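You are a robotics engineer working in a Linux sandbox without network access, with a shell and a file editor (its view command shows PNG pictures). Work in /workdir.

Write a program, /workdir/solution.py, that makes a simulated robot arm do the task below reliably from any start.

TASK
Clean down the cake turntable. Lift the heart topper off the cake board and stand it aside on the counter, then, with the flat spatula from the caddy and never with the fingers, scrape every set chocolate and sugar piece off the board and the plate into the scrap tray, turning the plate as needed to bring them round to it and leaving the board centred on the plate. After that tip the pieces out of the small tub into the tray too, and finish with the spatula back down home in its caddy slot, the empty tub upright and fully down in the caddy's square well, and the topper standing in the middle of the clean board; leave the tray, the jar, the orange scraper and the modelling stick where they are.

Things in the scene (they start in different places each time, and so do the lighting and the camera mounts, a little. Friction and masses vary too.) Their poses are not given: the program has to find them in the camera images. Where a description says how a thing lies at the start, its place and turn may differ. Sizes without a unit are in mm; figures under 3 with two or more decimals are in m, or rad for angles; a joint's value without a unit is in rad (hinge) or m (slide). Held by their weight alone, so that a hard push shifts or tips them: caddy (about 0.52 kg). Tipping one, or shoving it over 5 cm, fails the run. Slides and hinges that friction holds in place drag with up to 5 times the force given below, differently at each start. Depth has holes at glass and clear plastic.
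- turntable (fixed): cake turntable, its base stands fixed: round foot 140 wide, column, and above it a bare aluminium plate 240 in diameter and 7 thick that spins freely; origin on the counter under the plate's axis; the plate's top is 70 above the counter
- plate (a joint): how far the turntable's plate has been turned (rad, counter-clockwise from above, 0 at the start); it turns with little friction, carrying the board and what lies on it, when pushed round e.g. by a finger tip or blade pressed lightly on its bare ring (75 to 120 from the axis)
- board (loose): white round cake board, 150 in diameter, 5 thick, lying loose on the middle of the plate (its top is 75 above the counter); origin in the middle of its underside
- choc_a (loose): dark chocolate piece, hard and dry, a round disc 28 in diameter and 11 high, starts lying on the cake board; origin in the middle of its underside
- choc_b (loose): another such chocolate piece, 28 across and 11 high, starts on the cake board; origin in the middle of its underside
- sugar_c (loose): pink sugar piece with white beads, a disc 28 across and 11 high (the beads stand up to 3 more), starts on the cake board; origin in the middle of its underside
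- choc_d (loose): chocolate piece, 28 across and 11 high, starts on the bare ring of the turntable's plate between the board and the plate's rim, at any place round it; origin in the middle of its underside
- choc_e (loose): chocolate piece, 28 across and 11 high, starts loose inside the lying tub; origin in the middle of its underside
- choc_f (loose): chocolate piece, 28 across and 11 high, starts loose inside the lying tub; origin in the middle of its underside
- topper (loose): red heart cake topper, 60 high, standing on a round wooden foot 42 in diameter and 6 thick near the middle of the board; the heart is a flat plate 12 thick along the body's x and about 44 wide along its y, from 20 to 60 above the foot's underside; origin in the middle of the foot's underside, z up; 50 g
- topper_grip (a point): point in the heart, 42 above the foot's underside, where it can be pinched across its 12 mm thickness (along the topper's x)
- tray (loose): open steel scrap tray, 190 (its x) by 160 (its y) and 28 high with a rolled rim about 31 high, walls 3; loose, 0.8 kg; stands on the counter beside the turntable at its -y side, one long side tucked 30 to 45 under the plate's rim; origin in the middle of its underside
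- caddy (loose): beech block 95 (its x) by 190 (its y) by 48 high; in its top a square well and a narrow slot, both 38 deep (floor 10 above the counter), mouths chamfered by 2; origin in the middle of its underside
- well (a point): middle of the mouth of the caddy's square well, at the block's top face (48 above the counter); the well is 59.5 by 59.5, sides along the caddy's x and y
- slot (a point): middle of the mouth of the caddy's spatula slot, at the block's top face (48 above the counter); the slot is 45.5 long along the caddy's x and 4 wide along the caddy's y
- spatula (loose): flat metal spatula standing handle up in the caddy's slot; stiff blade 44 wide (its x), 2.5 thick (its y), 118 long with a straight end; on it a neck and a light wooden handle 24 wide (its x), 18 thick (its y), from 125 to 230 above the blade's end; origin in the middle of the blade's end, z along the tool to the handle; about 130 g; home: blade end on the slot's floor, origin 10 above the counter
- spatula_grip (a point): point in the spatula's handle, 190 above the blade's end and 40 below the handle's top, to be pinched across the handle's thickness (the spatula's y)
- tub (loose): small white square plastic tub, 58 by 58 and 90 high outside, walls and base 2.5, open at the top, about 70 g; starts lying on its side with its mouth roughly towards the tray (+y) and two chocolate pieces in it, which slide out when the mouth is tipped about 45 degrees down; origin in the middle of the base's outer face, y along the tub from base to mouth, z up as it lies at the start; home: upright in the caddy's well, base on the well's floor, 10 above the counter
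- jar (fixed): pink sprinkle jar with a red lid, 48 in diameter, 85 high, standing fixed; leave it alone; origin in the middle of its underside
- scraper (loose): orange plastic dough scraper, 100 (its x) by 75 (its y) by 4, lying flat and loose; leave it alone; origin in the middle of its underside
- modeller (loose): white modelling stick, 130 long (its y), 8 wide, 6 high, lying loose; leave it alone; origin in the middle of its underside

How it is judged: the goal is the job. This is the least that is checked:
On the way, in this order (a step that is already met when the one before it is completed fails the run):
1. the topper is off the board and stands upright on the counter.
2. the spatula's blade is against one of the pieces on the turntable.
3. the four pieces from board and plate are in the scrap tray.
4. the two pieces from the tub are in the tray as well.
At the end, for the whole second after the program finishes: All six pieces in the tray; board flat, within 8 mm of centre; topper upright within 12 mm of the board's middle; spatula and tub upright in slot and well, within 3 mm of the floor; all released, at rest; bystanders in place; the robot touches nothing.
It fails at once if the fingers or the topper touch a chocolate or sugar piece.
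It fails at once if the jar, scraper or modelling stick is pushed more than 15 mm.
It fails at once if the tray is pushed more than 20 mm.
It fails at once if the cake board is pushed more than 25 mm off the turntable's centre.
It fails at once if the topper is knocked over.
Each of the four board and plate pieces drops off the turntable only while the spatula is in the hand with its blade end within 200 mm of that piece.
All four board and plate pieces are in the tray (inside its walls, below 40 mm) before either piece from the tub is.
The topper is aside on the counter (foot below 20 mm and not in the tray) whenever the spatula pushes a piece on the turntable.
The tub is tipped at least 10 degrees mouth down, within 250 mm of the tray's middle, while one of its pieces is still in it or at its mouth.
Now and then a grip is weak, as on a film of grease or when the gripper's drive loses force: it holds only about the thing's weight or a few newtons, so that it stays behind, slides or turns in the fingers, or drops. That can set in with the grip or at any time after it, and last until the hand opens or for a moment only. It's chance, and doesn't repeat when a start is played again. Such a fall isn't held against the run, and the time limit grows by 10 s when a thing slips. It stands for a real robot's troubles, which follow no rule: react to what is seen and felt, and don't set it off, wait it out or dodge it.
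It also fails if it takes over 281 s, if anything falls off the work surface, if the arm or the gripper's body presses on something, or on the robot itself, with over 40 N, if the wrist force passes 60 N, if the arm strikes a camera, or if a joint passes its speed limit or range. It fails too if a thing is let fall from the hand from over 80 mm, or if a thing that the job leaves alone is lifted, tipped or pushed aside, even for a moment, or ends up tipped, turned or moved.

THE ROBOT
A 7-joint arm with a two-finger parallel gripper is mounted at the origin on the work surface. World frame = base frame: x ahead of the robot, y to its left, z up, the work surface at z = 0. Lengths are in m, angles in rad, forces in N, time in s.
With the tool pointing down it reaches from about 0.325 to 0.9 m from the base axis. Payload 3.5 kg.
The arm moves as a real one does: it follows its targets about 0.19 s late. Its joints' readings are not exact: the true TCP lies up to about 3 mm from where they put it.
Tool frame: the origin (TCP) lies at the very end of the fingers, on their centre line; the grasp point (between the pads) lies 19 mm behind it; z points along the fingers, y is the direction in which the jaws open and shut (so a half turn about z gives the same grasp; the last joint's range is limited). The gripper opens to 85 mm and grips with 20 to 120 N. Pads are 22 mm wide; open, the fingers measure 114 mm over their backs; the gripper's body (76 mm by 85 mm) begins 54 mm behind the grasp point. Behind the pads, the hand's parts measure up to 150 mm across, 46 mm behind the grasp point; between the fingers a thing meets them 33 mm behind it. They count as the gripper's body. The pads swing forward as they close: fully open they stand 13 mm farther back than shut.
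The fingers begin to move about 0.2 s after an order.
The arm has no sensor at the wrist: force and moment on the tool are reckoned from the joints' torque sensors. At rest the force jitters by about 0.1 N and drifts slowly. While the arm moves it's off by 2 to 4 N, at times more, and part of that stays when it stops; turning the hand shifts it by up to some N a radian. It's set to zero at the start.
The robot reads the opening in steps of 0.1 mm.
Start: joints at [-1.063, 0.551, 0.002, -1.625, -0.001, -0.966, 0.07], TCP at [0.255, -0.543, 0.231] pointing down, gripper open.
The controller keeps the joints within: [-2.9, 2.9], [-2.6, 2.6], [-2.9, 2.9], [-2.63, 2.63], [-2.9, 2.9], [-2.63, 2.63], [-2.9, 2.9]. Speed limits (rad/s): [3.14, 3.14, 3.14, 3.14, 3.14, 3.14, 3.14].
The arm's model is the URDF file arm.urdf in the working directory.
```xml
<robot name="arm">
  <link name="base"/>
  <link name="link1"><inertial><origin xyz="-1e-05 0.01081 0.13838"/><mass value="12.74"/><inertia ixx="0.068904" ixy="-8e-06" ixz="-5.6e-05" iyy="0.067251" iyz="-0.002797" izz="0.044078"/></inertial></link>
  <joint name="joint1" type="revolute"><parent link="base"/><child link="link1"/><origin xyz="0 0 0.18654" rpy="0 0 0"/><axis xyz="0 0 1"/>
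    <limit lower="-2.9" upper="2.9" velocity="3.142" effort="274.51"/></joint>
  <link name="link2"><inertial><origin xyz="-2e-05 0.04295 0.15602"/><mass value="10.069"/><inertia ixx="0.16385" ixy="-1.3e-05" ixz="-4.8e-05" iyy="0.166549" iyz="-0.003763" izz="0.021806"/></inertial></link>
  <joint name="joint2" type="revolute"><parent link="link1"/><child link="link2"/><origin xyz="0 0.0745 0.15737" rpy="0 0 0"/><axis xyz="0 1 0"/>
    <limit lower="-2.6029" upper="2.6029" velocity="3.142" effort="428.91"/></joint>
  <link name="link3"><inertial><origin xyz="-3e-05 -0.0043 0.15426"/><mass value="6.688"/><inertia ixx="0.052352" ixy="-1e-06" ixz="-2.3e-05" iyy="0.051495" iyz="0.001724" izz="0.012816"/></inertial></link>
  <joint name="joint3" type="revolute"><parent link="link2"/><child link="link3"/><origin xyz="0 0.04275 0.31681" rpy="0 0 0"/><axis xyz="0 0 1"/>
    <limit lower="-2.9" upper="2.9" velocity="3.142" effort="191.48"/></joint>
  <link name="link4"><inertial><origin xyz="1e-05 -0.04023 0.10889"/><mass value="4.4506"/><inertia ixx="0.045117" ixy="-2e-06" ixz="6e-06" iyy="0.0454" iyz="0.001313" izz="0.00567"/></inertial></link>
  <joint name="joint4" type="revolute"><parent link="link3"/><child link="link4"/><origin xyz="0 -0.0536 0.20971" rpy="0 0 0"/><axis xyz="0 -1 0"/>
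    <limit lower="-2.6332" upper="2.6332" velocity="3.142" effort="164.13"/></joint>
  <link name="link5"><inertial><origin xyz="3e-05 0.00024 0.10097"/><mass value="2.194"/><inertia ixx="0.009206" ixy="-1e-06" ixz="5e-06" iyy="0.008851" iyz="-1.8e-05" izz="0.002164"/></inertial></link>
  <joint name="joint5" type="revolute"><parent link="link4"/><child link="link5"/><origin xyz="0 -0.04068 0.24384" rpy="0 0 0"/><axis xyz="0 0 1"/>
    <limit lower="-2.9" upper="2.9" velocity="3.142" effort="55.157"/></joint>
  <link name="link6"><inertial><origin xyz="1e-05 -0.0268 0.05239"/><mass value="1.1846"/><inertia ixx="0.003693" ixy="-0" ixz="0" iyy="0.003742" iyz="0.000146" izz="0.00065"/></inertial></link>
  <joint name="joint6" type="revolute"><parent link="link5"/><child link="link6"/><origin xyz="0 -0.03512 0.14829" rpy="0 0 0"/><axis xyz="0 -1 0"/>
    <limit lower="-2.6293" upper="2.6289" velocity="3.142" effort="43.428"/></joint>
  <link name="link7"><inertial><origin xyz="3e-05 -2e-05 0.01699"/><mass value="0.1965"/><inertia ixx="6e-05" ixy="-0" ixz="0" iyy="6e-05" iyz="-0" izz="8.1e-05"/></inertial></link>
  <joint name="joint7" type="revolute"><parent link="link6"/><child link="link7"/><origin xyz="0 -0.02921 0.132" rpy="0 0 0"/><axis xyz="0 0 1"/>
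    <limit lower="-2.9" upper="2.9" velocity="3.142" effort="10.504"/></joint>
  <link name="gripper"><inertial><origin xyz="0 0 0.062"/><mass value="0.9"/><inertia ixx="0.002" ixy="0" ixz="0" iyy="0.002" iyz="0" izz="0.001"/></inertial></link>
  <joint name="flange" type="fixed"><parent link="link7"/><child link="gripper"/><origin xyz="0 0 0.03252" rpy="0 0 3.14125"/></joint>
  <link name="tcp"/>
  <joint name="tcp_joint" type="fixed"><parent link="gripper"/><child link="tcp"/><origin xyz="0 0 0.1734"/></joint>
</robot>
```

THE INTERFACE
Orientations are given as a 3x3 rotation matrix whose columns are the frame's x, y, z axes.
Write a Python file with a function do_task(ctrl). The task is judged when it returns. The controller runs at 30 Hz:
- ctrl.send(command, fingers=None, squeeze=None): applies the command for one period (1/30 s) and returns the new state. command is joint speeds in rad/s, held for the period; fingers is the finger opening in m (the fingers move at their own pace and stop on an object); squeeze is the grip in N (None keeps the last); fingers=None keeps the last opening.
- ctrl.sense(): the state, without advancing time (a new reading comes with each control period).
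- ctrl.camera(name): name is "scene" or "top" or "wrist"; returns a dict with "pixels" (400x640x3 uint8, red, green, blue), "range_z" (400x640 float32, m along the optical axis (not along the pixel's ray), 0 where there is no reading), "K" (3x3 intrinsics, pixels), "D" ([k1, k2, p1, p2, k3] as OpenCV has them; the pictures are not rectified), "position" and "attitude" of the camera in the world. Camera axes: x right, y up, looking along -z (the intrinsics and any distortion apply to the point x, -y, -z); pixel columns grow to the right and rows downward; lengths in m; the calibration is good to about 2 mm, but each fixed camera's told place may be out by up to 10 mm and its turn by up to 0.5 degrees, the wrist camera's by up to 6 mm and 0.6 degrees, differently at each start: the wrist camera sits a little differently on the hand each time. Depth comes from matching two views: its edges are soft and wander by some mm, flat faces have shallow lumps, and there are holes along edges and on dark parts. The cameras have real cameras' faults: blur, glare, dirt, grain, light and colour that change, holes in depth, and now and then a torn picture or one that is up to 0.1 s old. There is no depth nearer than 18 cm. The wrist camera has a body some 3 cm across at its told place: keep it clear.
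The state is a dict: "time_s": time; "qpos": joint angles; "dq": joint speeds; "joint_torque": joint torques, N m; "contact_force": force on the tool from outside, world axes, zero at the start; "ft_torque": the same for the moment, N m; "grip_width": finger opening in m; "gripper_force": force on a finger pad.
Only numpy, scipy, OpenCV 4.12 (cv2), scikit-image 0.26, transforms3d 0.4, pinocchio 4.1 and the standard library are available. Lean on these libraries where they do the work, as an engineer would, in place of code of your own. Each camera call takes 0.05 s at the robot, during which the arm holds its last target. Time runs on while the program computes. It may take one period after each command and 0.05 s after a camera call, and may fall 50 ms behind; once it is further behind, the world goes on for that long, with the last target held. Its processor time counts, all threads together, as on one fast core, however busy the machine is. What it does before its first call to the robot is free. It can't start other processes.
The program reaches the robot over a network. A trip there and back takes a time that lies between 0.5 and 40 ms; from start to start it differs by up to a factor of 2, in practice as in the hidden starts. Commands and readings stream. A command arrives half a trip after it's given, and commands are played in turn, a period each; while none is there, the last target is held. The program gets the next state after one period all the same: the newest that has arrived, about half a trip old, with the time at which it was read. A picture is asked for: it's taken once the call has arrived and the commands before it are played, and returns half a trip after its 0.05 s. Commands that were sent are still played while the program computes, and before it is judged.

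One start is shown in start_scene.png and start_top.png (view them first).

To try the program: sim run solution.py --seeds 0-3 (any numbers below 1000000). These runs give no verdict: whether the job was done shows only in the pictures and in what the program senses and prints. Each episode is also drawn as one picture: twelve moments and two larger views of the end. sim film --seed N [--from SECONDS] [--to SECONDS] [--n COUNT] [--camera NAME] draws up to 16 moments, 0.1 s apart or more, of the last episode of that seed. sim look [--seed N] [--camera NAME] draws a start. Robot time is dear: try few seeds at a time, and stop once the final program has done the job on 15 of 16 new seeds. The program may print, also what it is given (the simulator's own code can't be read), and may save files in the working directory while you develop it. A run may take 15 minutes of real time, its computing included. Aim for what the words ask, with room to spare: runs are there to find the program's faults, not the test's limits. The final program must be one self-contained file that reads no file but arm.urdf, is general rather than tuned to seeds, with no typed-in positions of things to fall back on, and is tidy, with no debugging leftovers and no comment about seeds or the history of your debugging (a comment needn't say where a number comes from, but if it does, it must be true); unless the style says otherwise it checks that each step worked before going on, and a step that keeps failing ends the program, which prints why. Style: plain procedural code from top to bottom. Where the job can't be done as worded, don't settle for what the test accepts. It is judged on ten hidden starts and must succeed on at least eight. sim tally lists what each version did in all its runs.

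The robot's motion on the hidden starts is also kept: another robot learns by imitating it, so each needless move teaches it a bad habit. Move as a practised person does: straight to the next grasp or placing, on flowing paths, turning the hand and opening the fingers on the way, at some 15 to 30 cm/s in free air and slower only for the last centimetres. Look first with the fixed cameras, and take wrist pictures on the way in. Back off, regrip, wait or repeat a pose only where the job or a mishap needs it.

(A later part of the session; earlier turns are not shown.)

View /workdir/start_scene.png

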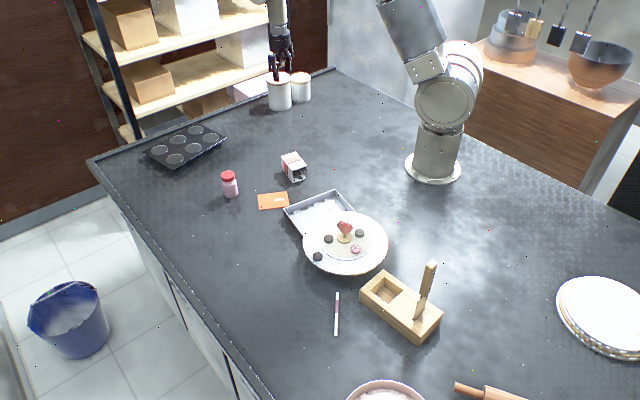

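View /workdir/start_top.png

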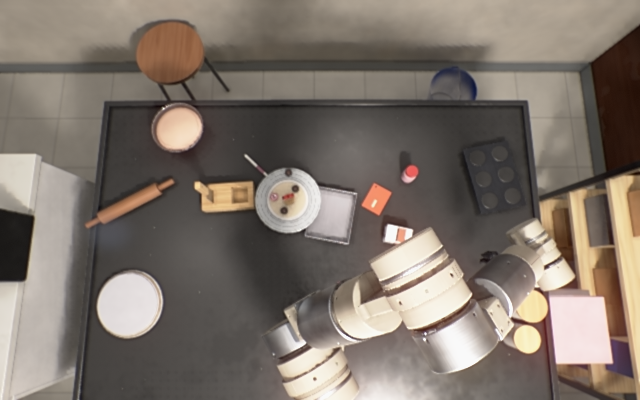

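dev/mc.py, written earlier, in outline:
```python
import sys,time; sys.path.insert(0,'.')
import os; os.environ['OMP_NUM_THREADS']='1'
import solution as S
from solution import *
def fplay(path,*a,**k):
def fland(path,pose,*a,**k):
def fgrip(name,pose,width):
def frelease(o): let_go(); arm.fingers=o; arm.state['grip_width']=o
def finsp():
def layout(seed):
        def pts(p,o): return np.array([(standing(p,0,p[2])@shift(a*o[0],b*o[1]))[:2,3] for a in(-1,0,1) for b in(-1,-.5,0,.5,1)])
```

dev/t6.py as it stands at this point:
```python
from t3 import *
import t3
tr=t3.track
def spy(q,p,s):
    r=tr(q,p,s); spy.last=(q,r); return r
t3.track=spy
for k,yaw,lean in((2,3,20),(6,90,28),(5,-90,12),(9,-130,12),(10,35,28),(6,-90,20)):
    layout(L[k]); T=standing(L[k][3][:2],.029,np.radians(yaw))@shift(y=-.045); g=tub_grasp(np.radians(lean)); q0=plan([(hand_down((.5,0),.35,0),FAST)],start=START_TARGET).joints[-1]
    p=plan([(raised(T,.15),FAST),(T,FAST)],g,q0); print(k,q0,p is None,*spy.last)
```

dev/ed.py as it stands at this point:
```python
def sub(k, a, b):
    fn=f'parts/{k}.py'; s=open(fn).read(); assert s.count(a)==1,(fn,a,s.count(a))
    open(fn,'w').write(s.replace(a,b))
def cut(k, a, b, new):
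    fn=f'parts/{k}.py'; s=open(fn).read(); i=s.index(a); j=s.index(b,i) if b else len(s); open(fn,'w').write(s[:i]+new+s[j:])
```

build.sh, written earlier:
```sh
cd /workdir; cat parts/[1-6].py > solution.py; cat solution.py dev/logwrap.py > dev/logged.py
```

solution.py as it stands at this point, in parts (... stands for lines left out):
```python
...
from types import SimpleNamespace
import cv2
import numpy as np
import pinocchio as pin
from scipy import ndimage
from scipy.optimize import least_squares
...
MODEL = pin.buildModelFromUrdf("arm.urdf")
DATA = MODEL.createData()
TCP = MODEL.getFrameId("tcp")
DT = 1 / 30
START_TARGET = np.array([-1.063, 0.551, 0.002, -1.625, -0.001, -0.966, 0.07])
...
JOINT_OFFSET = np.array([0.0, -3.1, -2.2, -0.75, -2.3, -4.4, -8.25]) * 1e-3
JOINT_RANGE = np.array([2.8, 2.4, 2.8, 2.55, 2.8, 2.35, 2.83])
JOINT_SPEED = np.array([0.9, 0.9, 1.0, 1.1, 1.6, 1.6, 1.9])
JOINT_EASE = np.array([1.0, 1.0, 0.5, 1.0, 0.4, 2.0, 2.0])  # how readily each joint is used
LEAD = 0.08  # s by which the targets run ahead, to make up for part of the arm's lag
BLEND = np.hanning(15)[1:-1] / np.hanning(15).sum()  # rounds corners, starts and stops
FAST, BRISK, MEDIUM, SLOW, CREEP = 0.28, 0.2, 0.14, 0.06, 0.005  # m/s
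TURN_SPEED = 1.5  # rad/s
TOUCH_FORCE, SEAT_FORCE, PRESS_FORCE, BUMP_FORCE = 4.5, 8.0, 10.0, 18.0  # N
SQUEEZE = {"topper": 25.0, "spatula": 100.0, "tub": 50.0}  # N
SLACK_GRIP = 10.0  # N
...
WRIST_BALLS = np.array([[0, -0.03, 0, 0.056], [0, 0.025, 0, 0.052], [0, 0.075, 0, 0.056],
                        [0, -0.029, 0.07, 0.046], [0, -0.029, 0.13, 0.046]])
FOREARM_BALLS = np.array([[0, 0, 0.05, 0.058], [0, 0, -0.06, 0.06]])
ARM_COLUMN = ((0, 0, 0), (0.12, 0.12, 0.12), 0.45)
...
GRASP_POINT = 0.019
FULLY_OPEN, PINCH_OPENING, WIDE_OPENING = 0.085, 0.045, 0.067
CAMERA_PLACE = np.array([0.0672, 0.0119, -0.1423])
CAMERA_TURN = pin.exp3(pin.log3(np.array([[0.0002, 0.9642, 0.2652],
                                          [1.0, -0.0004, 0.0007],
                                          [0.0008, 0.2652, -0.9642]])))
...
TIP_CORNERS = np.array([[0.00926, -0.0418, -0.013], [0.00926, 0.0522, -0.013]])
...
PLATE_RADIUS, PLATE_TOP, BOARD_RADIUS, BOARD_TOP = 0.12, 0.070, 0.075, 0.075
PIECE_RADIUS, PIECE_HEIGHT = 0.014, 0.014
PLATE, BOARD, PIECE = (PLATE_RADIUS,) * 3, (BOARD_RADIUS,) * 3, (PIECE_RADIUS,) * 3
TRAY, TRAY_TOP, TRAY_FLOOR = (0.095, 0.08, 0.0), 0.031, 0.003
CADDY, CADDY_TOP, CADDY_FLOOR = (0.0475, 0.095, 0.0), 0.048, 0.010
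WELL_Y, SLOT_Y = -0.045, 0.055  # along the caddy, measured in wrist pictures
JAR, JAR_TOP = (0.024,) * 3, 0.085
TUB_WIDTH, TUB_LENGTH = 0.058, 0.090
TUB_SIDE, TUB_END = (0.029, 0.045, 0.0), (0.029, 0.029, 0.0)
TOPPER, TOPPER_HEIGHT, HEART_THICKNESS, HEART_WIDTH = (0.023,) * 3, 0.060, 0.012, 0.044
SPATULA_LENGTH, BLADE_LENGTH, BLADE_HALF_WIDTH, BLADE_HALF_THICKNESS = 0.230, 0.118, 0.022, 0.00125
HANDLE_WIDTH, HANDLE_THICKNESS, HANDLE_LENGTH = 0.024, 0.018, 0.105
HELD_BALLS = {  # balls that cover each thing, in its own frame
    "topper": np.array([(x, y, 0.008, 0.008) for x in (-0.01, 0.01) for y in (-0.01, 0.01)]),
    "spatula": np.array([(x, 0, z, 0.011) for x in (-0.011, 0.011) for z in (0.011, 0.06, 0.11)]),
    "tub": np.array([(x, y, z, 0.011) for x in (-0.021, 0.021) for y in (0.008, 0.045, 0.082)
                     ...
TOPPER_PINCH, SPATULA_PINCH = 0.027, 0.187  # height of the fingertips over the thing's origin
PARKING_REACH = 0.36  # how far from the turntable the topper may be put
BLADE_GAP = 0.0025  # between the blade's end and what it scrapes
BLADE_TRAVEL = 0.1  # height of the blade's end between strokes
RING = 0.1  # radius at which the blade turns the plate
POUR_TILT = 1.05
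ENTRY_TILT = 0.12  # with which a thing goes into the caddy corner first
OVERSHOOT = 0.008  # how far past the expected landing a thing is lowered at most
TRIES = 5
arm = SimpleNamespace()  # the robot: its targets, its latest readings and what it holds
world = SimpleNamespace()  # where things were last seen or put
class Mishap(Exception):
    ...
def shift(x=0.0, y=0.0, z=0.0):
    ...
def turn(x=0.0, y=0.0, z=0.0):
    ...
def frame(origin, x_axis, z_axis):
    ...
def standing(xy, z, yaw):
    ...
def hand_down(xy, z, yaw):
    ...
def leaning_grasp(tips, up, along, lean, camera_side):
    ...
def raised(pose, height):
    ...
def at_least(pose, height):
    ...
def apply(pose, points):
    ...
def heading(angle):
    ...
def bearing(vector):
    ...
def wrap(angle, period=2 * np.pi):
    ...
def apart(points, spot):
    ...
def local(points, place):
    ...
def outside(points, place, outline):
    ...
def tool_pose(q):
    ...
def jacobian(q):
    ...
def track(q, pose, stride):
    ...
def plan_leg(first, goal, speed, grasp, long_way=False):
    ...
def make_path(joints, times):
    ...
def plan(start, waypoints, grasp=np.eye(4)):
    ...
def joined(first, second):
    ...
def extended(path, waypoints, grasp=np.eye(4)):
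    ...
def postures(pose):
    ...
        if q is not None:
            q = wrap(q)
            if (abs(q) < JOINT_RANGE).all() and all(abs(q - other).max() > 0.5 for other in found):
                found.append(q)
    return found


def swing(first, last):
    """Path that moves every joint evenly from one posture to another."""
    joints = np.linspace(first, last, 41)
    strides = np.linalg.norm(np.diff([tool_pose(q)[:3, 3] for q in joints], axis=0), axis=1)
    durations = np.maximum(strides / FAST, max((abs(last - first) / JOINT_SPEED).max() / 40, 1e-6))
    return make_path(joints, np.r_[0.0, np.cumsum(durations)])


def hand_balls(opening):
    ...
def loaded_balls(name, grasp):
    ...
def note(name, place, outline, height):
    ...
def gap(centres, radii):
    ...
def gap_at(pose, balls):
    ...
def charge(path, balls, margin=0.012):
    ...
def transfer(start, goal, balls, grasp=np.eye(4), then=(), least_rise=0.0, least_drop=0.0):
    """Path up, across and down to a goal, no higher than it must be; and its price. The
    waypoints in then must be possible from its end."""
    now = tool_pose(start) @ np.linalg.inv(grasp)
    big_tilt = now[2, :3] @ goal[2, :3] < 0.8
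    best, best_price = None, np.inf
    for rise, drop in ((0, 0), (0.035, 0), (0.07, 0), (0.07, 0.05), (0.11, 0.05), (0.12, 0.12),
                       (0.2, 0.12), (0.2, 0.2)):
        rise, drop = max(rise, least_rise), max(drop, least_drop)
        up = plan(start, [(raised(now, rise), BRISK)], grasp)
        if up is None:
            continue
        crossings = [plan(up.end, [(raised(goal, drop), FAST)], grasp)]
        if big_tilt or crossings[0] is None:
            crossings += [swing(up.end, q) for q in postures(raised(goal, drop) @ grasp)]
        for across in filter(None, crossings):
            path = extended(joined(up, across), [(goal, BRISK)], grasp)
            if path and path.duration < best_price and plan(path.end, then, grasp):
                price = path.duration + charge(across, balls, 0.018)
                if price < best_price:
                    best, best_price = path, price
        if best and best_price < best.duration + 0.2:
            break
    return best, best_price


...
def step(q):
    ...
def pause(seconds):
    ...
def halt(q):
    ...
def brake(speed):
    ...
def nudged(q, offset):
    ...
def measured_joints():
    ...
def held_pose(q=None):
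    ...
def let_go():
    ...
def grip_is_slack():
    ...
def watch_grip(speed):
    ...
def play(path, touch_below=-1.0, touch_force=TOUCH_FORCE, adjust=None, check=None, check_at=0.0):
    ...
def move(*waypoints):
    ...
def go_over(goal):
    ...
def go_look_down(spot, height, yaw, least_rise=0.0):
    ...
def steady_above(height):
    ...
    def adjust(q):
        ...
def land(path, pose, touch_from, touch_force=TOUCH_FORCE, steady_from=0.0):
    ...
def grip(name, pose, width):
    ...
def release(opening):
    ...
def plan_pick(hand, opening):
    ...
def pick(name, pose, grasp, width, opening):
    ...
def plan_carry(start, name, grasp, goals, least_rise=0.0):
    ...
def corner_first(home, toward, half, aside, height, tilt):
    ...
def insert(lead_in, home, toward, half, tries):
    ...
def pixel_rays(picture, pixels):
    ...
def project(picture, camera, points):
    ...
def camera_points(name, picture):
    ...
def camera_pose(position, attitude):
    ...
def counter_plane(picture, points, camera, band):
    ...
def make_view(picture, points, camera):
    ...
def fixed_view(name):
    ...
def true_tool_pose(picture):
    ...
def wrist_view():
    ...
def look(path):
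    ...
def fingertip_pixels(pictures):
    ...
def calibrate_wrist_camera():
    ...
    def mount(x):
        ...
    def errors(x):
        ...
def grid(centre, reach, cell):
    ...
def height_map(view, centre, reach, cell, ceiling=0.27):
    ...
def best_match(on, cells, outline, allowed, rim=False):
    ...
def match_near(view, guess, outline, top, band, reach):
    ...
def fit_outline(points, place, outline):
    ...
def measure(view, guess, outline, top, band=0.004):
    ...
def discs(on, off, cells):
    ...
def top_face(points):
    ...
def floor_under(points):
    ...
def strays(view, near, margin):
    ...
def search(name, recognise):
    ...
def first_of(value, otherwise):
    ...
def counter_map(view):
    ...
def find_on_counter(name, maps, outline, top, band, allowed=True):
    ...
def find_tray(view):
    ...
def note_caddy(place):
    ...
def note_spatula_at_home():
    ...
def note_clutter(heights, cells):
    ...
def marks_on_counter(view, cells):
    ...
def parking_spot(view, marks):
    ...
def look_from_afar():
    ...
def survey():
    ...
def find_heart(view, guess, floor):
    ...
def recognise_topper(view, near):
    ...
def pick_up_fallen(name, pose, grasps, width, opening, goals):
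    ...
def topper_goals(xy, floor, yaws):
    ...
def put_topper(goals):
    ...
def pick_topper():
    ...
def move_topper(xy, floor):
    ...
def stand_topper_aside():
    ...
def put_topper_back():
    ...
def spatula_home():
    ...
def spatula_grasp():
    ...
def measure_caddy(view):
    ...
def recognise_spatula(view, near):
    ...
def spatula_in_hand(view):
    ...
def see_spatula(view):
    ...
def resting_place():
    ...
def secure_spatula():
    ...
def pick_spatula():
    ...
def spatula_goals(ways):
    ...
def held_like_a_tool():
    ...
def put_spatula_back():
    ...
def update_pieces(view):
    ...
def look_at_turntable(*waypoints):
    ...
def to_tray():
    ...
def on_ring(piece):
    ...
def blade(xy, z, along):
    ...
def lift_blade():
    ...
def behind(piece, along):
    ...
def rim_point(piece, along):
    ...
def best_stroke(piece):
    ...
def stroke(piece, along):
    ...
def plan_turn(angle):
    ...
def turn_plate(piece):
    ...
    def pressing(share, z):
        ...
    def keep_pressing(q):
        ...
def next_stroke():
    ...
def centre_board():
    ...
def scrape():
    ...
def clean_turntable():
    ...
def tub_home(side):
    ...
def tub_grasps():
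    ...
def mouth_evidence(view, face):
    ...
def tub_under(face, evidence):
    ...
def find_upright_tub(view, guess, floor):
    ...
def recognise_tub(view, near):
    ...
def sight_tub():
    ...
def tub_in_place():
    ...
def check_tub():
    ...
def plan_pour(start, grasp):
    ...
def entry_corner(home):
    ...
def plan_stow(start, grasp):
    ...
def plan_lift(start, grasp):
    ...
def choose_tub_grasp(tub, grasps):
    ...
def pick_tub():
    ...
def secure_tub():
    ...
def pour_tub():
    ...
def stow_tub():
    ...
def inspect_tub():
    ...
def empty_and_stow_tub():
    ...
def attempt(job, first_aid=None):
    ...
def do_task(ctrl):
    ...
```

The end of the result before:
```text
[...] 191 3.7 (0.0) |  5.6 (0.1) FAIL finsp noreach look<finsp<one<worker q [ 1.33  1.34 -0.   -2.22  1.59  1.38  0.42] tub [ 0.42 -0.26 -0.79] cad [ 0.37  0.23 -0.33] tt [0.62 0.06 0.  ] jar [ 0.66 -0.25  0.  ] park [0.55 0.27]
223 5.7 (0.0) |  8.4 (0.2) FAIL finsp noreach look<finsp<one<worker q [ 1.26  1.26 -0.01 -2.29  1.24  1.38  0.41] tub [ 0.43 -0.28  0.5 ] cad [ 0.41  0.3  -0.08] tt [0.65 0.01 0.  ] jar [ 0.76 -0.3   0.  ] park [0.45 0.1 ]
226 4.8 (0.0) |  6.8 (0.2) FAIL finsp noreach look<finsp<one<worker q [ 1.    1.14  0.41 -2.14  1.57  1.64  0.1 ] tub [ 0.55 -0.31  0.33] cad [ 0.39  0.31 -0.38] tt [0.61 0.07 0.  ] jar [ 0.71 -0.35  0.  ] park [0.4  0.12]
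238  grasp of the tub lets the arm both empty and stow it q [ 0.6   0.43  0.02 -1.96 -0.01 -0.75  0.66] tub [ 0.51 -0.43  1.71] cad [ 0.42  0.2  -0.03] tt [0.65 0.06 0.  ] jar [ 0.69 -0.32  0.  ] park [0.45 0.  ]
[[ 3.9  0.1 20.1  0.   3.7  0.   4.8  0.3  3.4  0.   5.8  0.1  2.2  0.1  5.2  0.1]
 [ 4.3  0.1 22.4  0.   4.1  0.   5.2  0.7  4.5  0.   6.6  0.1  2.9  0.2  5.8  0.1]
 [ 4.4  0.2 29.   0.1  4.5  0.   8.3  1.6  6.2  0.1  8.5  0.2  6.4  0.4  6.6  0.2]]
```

```bash
cd /workdir && cat > dev/t6.py <<'E'
from mc import *
for seed in (40,87,111):
    print(one(seed)[-200:])
    home=tub_home(0); b=hand_balls(.067); now=held_pose(); print(now[:3,2],now[:3,0])
    for rise in (.06,.12,.2,.3):
        up=plan(arm.q,[(raised(now,rise),BRISK)]); print('rise',rise,up and up.end)
        if not up: continue
        for yaw in (0,1.57,3.14,-1.57):
            g=hand_down(home[:2,3]-.04*heading(yaw),.27,yaw)
            c=plan(up.end,[(g,FAST)])
            print('  ',yaw,c and (c.end,charge(c,b)),[(q,round(charge(swing(up.end,q),b),1)) for q in postures(g)])
E
PYTHONPATH=dev python3 dev/t6.py | sed 's/np.float64//g; s/array//g'
```

```text
Traceback (most recent call last):
  File "/workdir/dev/t6.py", line 1, in <module>
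    from mc import *
  File "/workdir/dev/mc.py", line 4, in <module>
    import solution as S
  File "/workdir/solution.py", line 13, in <module>
    import cv2
ModuleNotFoundError: No module named 'cv2'
```

```bash
cd /workdir && python3 dev/t6.py | sed 's/np.float64//g; s/array//g'
```

```text
1) FAIL finsp noreach look<finsp<one<<module> q [ 1.45  1.34 -0.08 -2.17  1.55  1.31  0.37] tub [ 0.57 -0.39  0.08] cad [ 0.37  0.28 -0.21] tt [0.63 0.11 0.  ] jar [ 0.72 -0.35  0.  ] park [0.42 0.08]
[ 0.96 -0.21 -0.17] [ 0.17 -0.04  0.99]
rise 0.06 [ 1.45  1.19 -0.1  -2.25  1.55  1.31  0.3 ]
   0 None [(([ 0.78,  0.2 , -0.04, -2.07,  0.01, -0.87,  0.73]), inf), (([ 1.28,  0.45, -0.72, -1.9 ,  0.37, -0.92,  0.38]), inf)]
   1.57 None [(([ 0.68,  0.23, -0.09, -2.03,  0.03, -0.88, -0.99]), inf), (([ 0.19,  0.11,  0.49, -2.18, -0.07, -0.86, -0.85]), inf), (([ 1.09,  0.44, -0.65, -1.89,  0.33, -0.92, -1.28]), inf), (([ 0.94,  0.42, -0.8 , -1.98, -2.76,  0.9 ,  1.51]), inf)]
   3.14 None [(([ 0.64,  0.3 , -0.02, -1.93,  0.01, -0.91, -2.52]), inf), (([ 0.93,  0.51, -0.79, -1.86, -2.7 ,  0.95, -0.05]), inf)]
   -1.57 None [(([ 0.82,  0.3 , -0.09, -1.93,  0.03, -0.91,  2.29]), inf), (([ 0.32,  0.18,  0.53, -2.1 , -0.11, -0.89,  2.48]), inf), (([ 1.19,  0.51, -0.63, -1.78,  0.36, -0.97,  1.98]), inf), (([ 1.05,  0.49, -0.78, -1.88, -2.72,  0.94, -1.49]), inf)]
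rise 0.12 [ 1.46  1.03 -0.11 -2.3   1.57  1.3   0.18]
   0 None [(([ 0.78,  0.2 , -0.04, -2.07,  0.01, -0.87,  0.73]), inf), (([ 1.28,  0.45, -0.72, -1.9 ,  0.37, -0.92,  0.38]), inf)]
   1.57 None [(([ 0.68,  0.23, -0.09, -2.03,  0.03, -0.88, -0.99]), inf), (([ 0.19,  0.11,  0.49, -2.18, -0.07, -0.86, -0.85]), inf), (([ 1.09,  0.44, -0.65, -1.89,  0.33, -0.92, -1.28]), inf), (([ 0.94,  0.42, -0.8 , -1.98, -2.76,  0.9 ,  1.51]), inf)]
   3.14 None [(([ 0.64,  0.3 , -0.02, -1.93,  0.01, -0.91, -2.52]), inf), (([ 0.93,  0.51, -0.79, -1.86, -2.7 ,  0.95, -0.05]), inf)]
   -1.57 None [(([ 0.82,  0.3 , -0.09, -1.93,  0.03, -0.91,  2.29]), inf), (([ 0.32,  0.18,  0.53, -2.1 , -0.11, -0.89,  2.48]), inf), (([ 1.19,  0.51, -0.63, -1.78,  0.36, -0.97,  1.98]), inf), (([ 1.05,  0.49, -0.78, -1.88, -2.72,  0.94, -1.49]), inf)]
rise 0.2 [ 1.46  0.79 -0.13 -2.33  1.59  1.31 -0.03]
   0 None [(([ 0.78,  0.2 , -0.04, -2.07,  0.01, -0.87,  0.73]), inf), (([ 1.28,  0.45, -0.72, -1.9 ,  0.37, -0.92,  0.38]), inf)]
   1.57 None [(([ 0.68,  0.23, -0.09, -2.03,  0.03, -0.88, -0.99]), inf), (([ 0.19,  0.11,  0.49, -2.18, -0.07, -0.86, -0.85]), inf), (([ 1.09,  0.44, -0.65, -1.89,  0.33, -0.92, -1.28]), inf), (([ 0.94,  0.42, -0.8 , -1.98, -2.76,  0.9 ,  1.51]), (4.3))]
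   3.14 None [(([ 0.64,  0.3 , -0.02, -1.93,  0.01, -0.91, -2.52]), inf), (([ 0.93,  0.51, -0.79, -1.86, -2.7 ,  0.95, -0.05]), (2.3))]
   -1.57 None [(([ 0.82,  0.3 , -0.09, -1.93,  0.03, -0.91,  2.29]), inf), (([ 0.32,  0.18,  0.53, -2.1 , -0.11, -0.89,  2.48]), inf), (([ 1.19,  0.51, -0.63, -1.78,  0.36, -0.97,  1.98]), inf), (([ 1.05,  0.49, -0.78, -1.88, -2.72,  0.94, -1.49]), (2.9))]
rise 0.3 [ 1.46  0.47 -0.14 -2.3   1.64  1.35 -0.39]
   0 None [(([ 0.78,  0.2 , -0.04, -2.07,  0.01, -0.87,  0.73]), 0), (([ 1.28,  0.45, -0.72, -1.9 ,  0.37, -0.92,  0.38]), inf)]
   1.57 None [(([ 0.68,  0.23, -0.09, -2.03,  0.03, -0.88, -0.99]), 0), (([ 0.19,  0.11,  0.49, -2.18, -0.07, -0.86, -0.85]), (0.2)), (([ 1.09,  0.44, -0.65, -1.89,  0.33, -0.92, -1.28]), (3.5)), (([ 0.94,  0.42, -0.8 , -1.98, -2.76,  0.9 ,  1.51]), (4.3))]
   3.14 None [(([ 0.64,  0.3 , -0.02, -1.93,  0.01, -0.91, -2.52]), (3.1)), (([ 0.93,  0.51, -0.79, -1.86, -2.7 ,  0.95, -0.05]), (2.3))]
   -1.57 None [(([ 0.82,  0.3 , -0.09, -1.93,  0.03, -0.91,  2.29]), 0), (([ 0.32,  0.18,  0.53, -2.1 , -0.11, -0.89,  2.48]), 0), (([ 1.19,  0.51, -0.63, -1.78,  0.36, -0.97,  1.98]), 0), (([ 1.05,  0.49, -0.78, -1.88, -2.72,  0.94, -1.49]), (2.9))]
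1) FAIL finsp noreach look<finsp<one<<module> q [ 1.04  1.35  0.04 -2.25  1.32  1.55  0.44] tub [ 0.53 -0.39  0.85] cad [ 0.46  0.2  -0.3 ] tt [0.65 0.08 0.  ] jar [ 0.76 -0.33  0.  ] park [0.45 0.  ]
[ 0.94 -0.29 -0.17] [ 0.16 -0.05  0.99]
rise 0.06 [ 1.06  1.2   0.02 -2.33  1.33  1.51  0.38]
   0 None [(([ 0.5 ,  0.25, -0.03, -2.  ,  0.01, -0.89,  0.46]), inf), (([ 0.96,  0.5 , -0.69, -1.83,  0.39, -0.95,  0.1 ]), inf)]
   1.57 None [(([ 0.41,  0.3 , -0.07, -1.93,  0.03, -0.91, -1.25]), inf), (([-0.1 ,  0.18,  0.55, -2.1 , -0.12, -0.89, -1.05]), inf), (([ 0.8 ,  0.52, -0.64, -1.78,  0.36, -0.97, -1.56]), inf), (([ 0.66,  0.49, -0.78, -1.88, -2.72,  0.94,  1.26]), inf)]
   3.14 None [(([ 0.41,  0.37, -0.01, -1.83,  0.01, -0.95, -2.75]), inf), (([ 0.01,  0.27,  0.5 , -1.97, -0.16, -0.94, -2.55]), inf), (([ 0.68,  0.58, -0.77, -1.76, -2.67,  1.  , -0.27]), inf)]
   -1.57 None [(([ 0.56,  0.35, -0.07, -1.86,  0.03, -0.93,  2.05]), inf), (([ 0.06,  0.22,  0.57, -2.04, -0.15, -0.92,  2.27]), inf), (([ 0.92,  0.55, -0.62, -1.71,  0.37, -1.  ,  1.74]), inf), (([ 0.81,  0.54, -0.78, -1.82, -2.69,  0.97, -1.74]), inf)]
rise 0.12 [ 1.08  1.04 -0.   -2.38  1.34  1.46  0.28]
   0 None [(([ 0.5 ,  0.25, -0.03, -2.  ,  0.01, -0.89,  0.46]), inf), (([ 0.96,  0.5 , -0.69, -1.83,  0.39, -0.95,  0.1 ]), inf)]
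   1.57 None [(([ 0.41,  0.3 , -0.07, -1.93,  0.03, -0.91, -1.25]), inf), (([-0.1 ,  0.18,  0.55, -2.1 , -0.12, -0.89, -1.05]), inf), (([ 0.8 ,  0.52, -0.64, -1.78,  0.36, -0.97, -1.56]), inf), (([ 0.66,  0.49, -0.78, -1.88, -2.72,  0.94,  1.26]), inf)]
   3.14 None [(([ 0.41,  0.37, -0.01, -1.83,  0.01, -0.95, -2.75]), inf), (([ 0.01,  0.27,  0.5 , -1.97, -0.16, -0.94, -2.55]), inf), (([ 0.68,  0.58, -0.77, -1.76, -2.67,  1.  , -0.27]), inf)]
   -1.57 None [(([ 0.56,  0.35, -0.07, -1.86,  0.03, -0.93,  2.05]), inf), (([ 0.06,  0.22,  0.57, -2.04, -0.15, -0.92,  2.27]), inf), (([ 0.92,  0.55, -0.62, -1.71,  0.37, -1.  ,  1.74]), inf), (([ 0.81,  0.54, -0.78, -1.82, -2.69,  0.97, -1.74]), inf)]
rise 0.2 [ 1.1   0.78 -0.04 -2.41  1.36  1.38  0.06]
   0 None [(([ 0.5 ,  0.25, -0.03, -2.  ,  0.01, -0.89,  0.46]), inf), (([ 0.96,  0.5 , -0.69, -1.83,  0.39, -0.95,  0.1 ]), inf)]
   1.57 None [(([ 0.41,  0.3 , -0.07, -1.93,  0.03, -0.91, -1.25]), inf), (([-0.1 ,  0.18,  0.55, -2.1 , -0.12, -0.89, -1.05]), inf), (([ 0.8 ,  0.52, -0.64, -1.78,  0.36, -0.97, -1.56]), inf), (([ 0.66,  0.49, -0.78, -1.88, -2.72,  0.94,  1.26]), (2.8))]
   3.14 None [(([ 0.41,  0.37, -0.01, -1.83,  0.01, -0.95, -2.75]), inf), (([ 0.01,  0.27,  0.5 , -1.97, -0.16, -0.94, -2.55]), inf), (([ 0.68,  0.58, -0.77, -1.76, -2.67,  1.  , -0.27]), (1.5))]
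   -1.57 None [(([ 0.56,  0.35, -0.07, -1.86,  0.03, -0.93,  2.05]), inf), (([ 0.06,  0.22,  0.57, -2.04, -0.15, -0.92,  2.27]), inf), (([ 0.92,  0.55, -0.62, -1.71,  0.37, -1.  ,  1.74]), inf), (([ 0.81,  0.54, -0.78, -1.82, -2.69,  0.97, -1.74]), (1.9))]
rise 0.3 [ 1.12  0.44 -0.08 -2.37  1.43  1.31 -0.33]
   0 None [(([ 0.5 ,  0.25, -0.03, -2.  ,  0.01, -0.89,  0.46]), (3.1)), (([ 0.96,  0.5 , -0.69, -1.83,  0.39, -0.95,  0.1 ]), inf)]
   1.57 None [(([ 0.41,  0.3 , -0.07, -1.93,  0.03, -0.91, -1.25]), (1.6)), (([-0.1 ,  0.18,  0.55, -2.1 , -0.12, -0.89, -1.05]), (1.2)), (([ 0.8 ,  0.52, -0.64, -1.78,  0.36, -0.97, -1.56]), inf), (([ 0.66,  0.49, -0.78, -1.88, -2.72,  0.94,  1.26]), (2.8))]
   3.14 None [(([ 0.41,  0.37, -0.01, -1.83,  0.01, -0.95, -2.75]), inf), (([ 0.01,  0.27,  0.5 , -1.97, -0.16, -0.94, -2.55]), inf), (([ 0.68,  0.58, -0.77, -1.76, -2.67,  1.  , -0.27]), (1.5))]
   -1.57 None [(([ 0.56,  0.35, -0.07, -1.86,  0.03, -0.93,  2.05]), 0), (([ 0.06,  0.22,  0.57, -2.04, -0.15, -0.92,  2.27]), 0), (([ 0.92,  0.55, -0.62, -1.71,  0.37, -1.  ,  1.74]), (3.2)), (([ 0.81,  0.54, -0.78, -1.82, -2.69,  0.97, -1.74]), (1.9))]
1) FAIL finsp noreach look<finsp<one<<module> q [ 1.02  1.25  0.37 -2.14  1.56  1.76  0.22] tub [ 0.44 -0.3  -1.43] cad [ 0.39  0.28 -0.38] tt [0.61 0.09 0.  ] jar [ 0.72 -0.3   0.  ] park [0.57 0.3 ]
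[ 0.91 -0.37 -0.17] [ 0.16 -0.06  0.99]
rise 0.06 [ 1.04  1.1   0.35 -2.2   1.61  1.71  0.15]
   0 None [(([ 0.76,  0.22, -0.04, -2.05,  0.01, -0.88,  0.72]), inf), (([ 1.25,  0.47, -0.71, -1.87,  0.38, -0.93,  0.37]), inf)]
   1.57 None [(([ 0.67,  0.25, -0.09, -2.01,  0.03, -0.88, -1.  ]), inf), (([ 0.17,  0.13,  0.5 , -2.16, -0.08, -0.87, -0.85]), inf), (([ 1.07,  0.46, -0.64, -1.86,  0.33, -0.93, -1.3 ]), inf), (([ 0.92,  0.44, -0.8 , -1.95, -2.75,  0.91,  1.5 ]), inf)]
   3.14 None [(([ 0.63,  0.32, -0.02, -1.9 ,  0.01, -0.92, -2.53]), inf), (([ 0.92,  0.53, -0.78, -1.83, -2.69,  0.96, -0.06]), inf)]
   -1.57 None [(([ 0.81,  0.32, -0.09, -1.91,  0.03, -0.92,  2.27]), inf), (([ 0.3 ,  0.19,  0.54, -2.08, -0.13, -0.9 ,  2.48]), inf), (([ 1.17,  0.53, -0.63, -1.76,  0.36, -0.98,  1.97]), inf), (([ 1.04,  0.51, -0.77, -1.86, -2.71,  0.95, -1.5 ]), inf)]
rise 0.12 [ 1.07  0.95  0.32 -2.25  1.65  1.66  0.04]
   0 None [(([ 0.76,  0.22, -0.04, -2.05,  0.01, -0.88,  0.72]), inf), (([ 1.25,  0.47, -0.71, -1.87,  0.38, -0.93,  0.37]), inf)]
   1.57 None [(([ 0.67,  0.25, -0.09, -2.01,  0.03, -0.88, -1.  ]), inf), (([ 0.17,  0.13,  0.5 , -2.16, -0.08, -0.87, -0.85]), inf), (([ 1.07,  0.46, -0.64, -1.86,  0.33, -0.93, -1.3 ]), inf), (([ 0.92,  0.44, -0.8 , -1.95, -2.75,  0.91,  1.5 ]), inf)]
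   3.14 None [(([ 0.63,  0.32, -0.02, -1.9 ,  0.01, -0.92, -2.53]), inf), (([ 0.92,  0.53, -0.78, -1.83, -2.69,  0.96, -0.06]), inf)]
   -1.57 None [(([ 0.81,  0.32, -0.09, -1.91,  0.03, -0.92,  2.27]), inf), (([ 0.3 ,  0.19,  0.54, -2.08, -0.13, -0.9 ,  2.48]), inf), (([ 1.17,  0.53, -0.63, -1.76,  0.36, -0.98,  1.97]), inf), (([ 1.04,  0.51, -0.77, -1.86, -2.71,  0.95, -1.5 ]), inf)]
rise 0.2 [ 1.1   0.72  0.28 -2.27  1.69  1.61 -0.15]
   0 None [(([ 0.76,  0.22, -0.04, -2.05,  0.01, -0.88,  0.72]), inf), (([ 1.25,  0.47, -0.71, -1.87,  0.38, -0.93,  0.37]), inf)]
   1.57 None [(([ 0.67,  0.25, -0.09, -2.01,  0.03, -0.88, -1.  ]), inf), (([ 0.17,  0.13,  0.5 , -2.16, -0.08, -0.87, -0.85]), inf), (([ 1.07,  0.46, -0.64, -1.86,  0.33, -0.93, -1.3 ]), inf), (([ 0.92,  0.44, -0.8 , -1.95, -2.75,  0.91,  1.5 ]), (3.8))]
   3.14 None [(([ 0.63,  0.32, -0.02, -1.9 ,  0.01, -0.92, -2.53]), inf), (([ 0.92,  0.53, -0.78, -1.83, -2.69,  0.96, -0.06]), (2.0))]
   -1.57 None [(([ 0.81,  0.32, -0.09, -1.91,  0.03, -0.92,  2.27]), inf), (([ 0.3 ,  0.19,  0.54, -2.08, -0.13, -0.9 ,  2.48]), inf), (([ 1.17,  0.53, -0.63, -1.76,  0.36, -0.98,  1.97]), inf), (([ 1.04,  0.51, -0.77, -1.86, -2.71,  0.95, -1.5 ]), (2.6))]
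rise 0.3 [ 1.13  0.45  0.23 -2.23  1.73  1.57 -0.45]
   0 None [(([ 0.76,  0.22, -0.04, -2.05,  0.01, -0.88,  0.72]), 0), (([ 1.25,  0.47, -0.71, -1.87,  0.38, -0.93,  0.37]), inf)]
   1.57 None [(([ 0.67,  0.25, -0.09, -2.01,  0.03, -0.88, -1.  ]), 0), (([ 0.17,  0.13,  0.5 , -2.16, -0.08, -0.87, -0.85]), 0), (([ 1.07,  0.46, -0.64, -1.86,  0.33, -0.93, -1.3 ]), (3.3)), (([ 0.92,  0.44, -0.8 , -1.95, -2.75,  0.91,  1.5 ]), (3.8))]
   3.14 None [(([ 0.63,  0.32, -0.02, -1.9 ,  0.01, -0.92, -2.53]), (2.1)), (([ 0.92,  0.53, -0.78, -1.83, -2.69,  0.96, -0.06]), (2.0))]
   -1.57 None [(([ 0.81,  0.32, -0.09, -1.91,  0.03, -0.92,  2.27]), 0), (([ 0.3 ,  0.19,  0.54, -2.08, -0.13, -0.9 ,  2.48]), 0), (([ 1.17,  0.53, -0.63, -1.76,  0.36, -0.98,  1.97]), 0), (([ 1.04,  0.51, -0.77, -1.86, -2.71,  0.95, -1.5 ]), (2.6))]
```

```bash
cd /workdir && python3 - <<'E'
import sys; sys.path.insert(0,'dev')
from ed import *
sub(1,'''def swing(first, last):
    """Path that moves every joint evenly from one posture to another."""
    joints = np.linspace(first, last, 41)
''','''def swing(first, last, arch):
    """Path that moves every joint evenly from one posture to another, the shoulder lifting by
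    arch on the way."""
    joints = np.linspace(first, last, 41)
    joints[:, 1] -= arch * np.sin(np.linspace(0, np.pi, 41))
''')
sub(1,'''    durations = np.maximum(strides / FAST, max((abs(last - first) / JOINT_SPEED).max() / 40, 1e-6))
''','''    turns = (abs(np.diff(joints, axis=0)) / JOINT_SPEED).max(axis=1)
    durations = np.maximum(strides / FAST, turns + 1e-6)
''')
sub(1,'''[swing(up.end, q) for q in postures(raised(goal, drop) @ grasp)]''','''[swing(up.end, q, arch) for q in postures(raised(goal, drop) @ grasp)
                          for arch in (0.0, 0.1 + 2.5 * rise)]''')
E
cat > dev/mcs.sh <<'E'
sh dev/build.sh; python3 dev/mc.py $1 $2 > /tmp/mc.txt; grep FAIL /tmp/mc.txt | sed 's/|.*FAIL/FAIL/'; grep -v FAIL /tmp/mc.txt | tr -d '|()' | python3 -c "
import sys,numpy as np
np.set_printoptions(precision=1,suppress=True,linewidth=200)
a=np.array([[float(x) for x in l.split()[1:17]] for l in sys.stdin]); print(np.percentile(a,[50,90,100],axis=0))"
E
sh dev/mcs.sh 0 400
```

```text
238 FAIL pick_tub no grasp of the tub lets the arm both empty and stow it q [ 0.6   0.43  0.02 -1.96 -0.01 -0.75  0.66] tub [ 0.51 -0.43  1.71] cad [ 0.42  0.2  -0.03] tt [0.65 0.06 0.  ] jar [ 0.69 -0.32  0.  ] park [0.45 0.  ]
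[[ 3.9  0.1 20.   0.   3.7  0.   4.7  0.3  3.4  0.   5.8  0.1  2.3  0.1  5.2  0.1]
 [ 4.3  0.1 22.2  0.   4.1  0.   5.2  0.6  4.8  0.   6.5  0.2  3.1  0.4  5.8  0.1]
 [ 4.4  0.2 29.   0.1  4.5  0.   8.1  1.5  6.2  0.1  8.6  0.3  5.5  0.5  6.6  0.2]]
```

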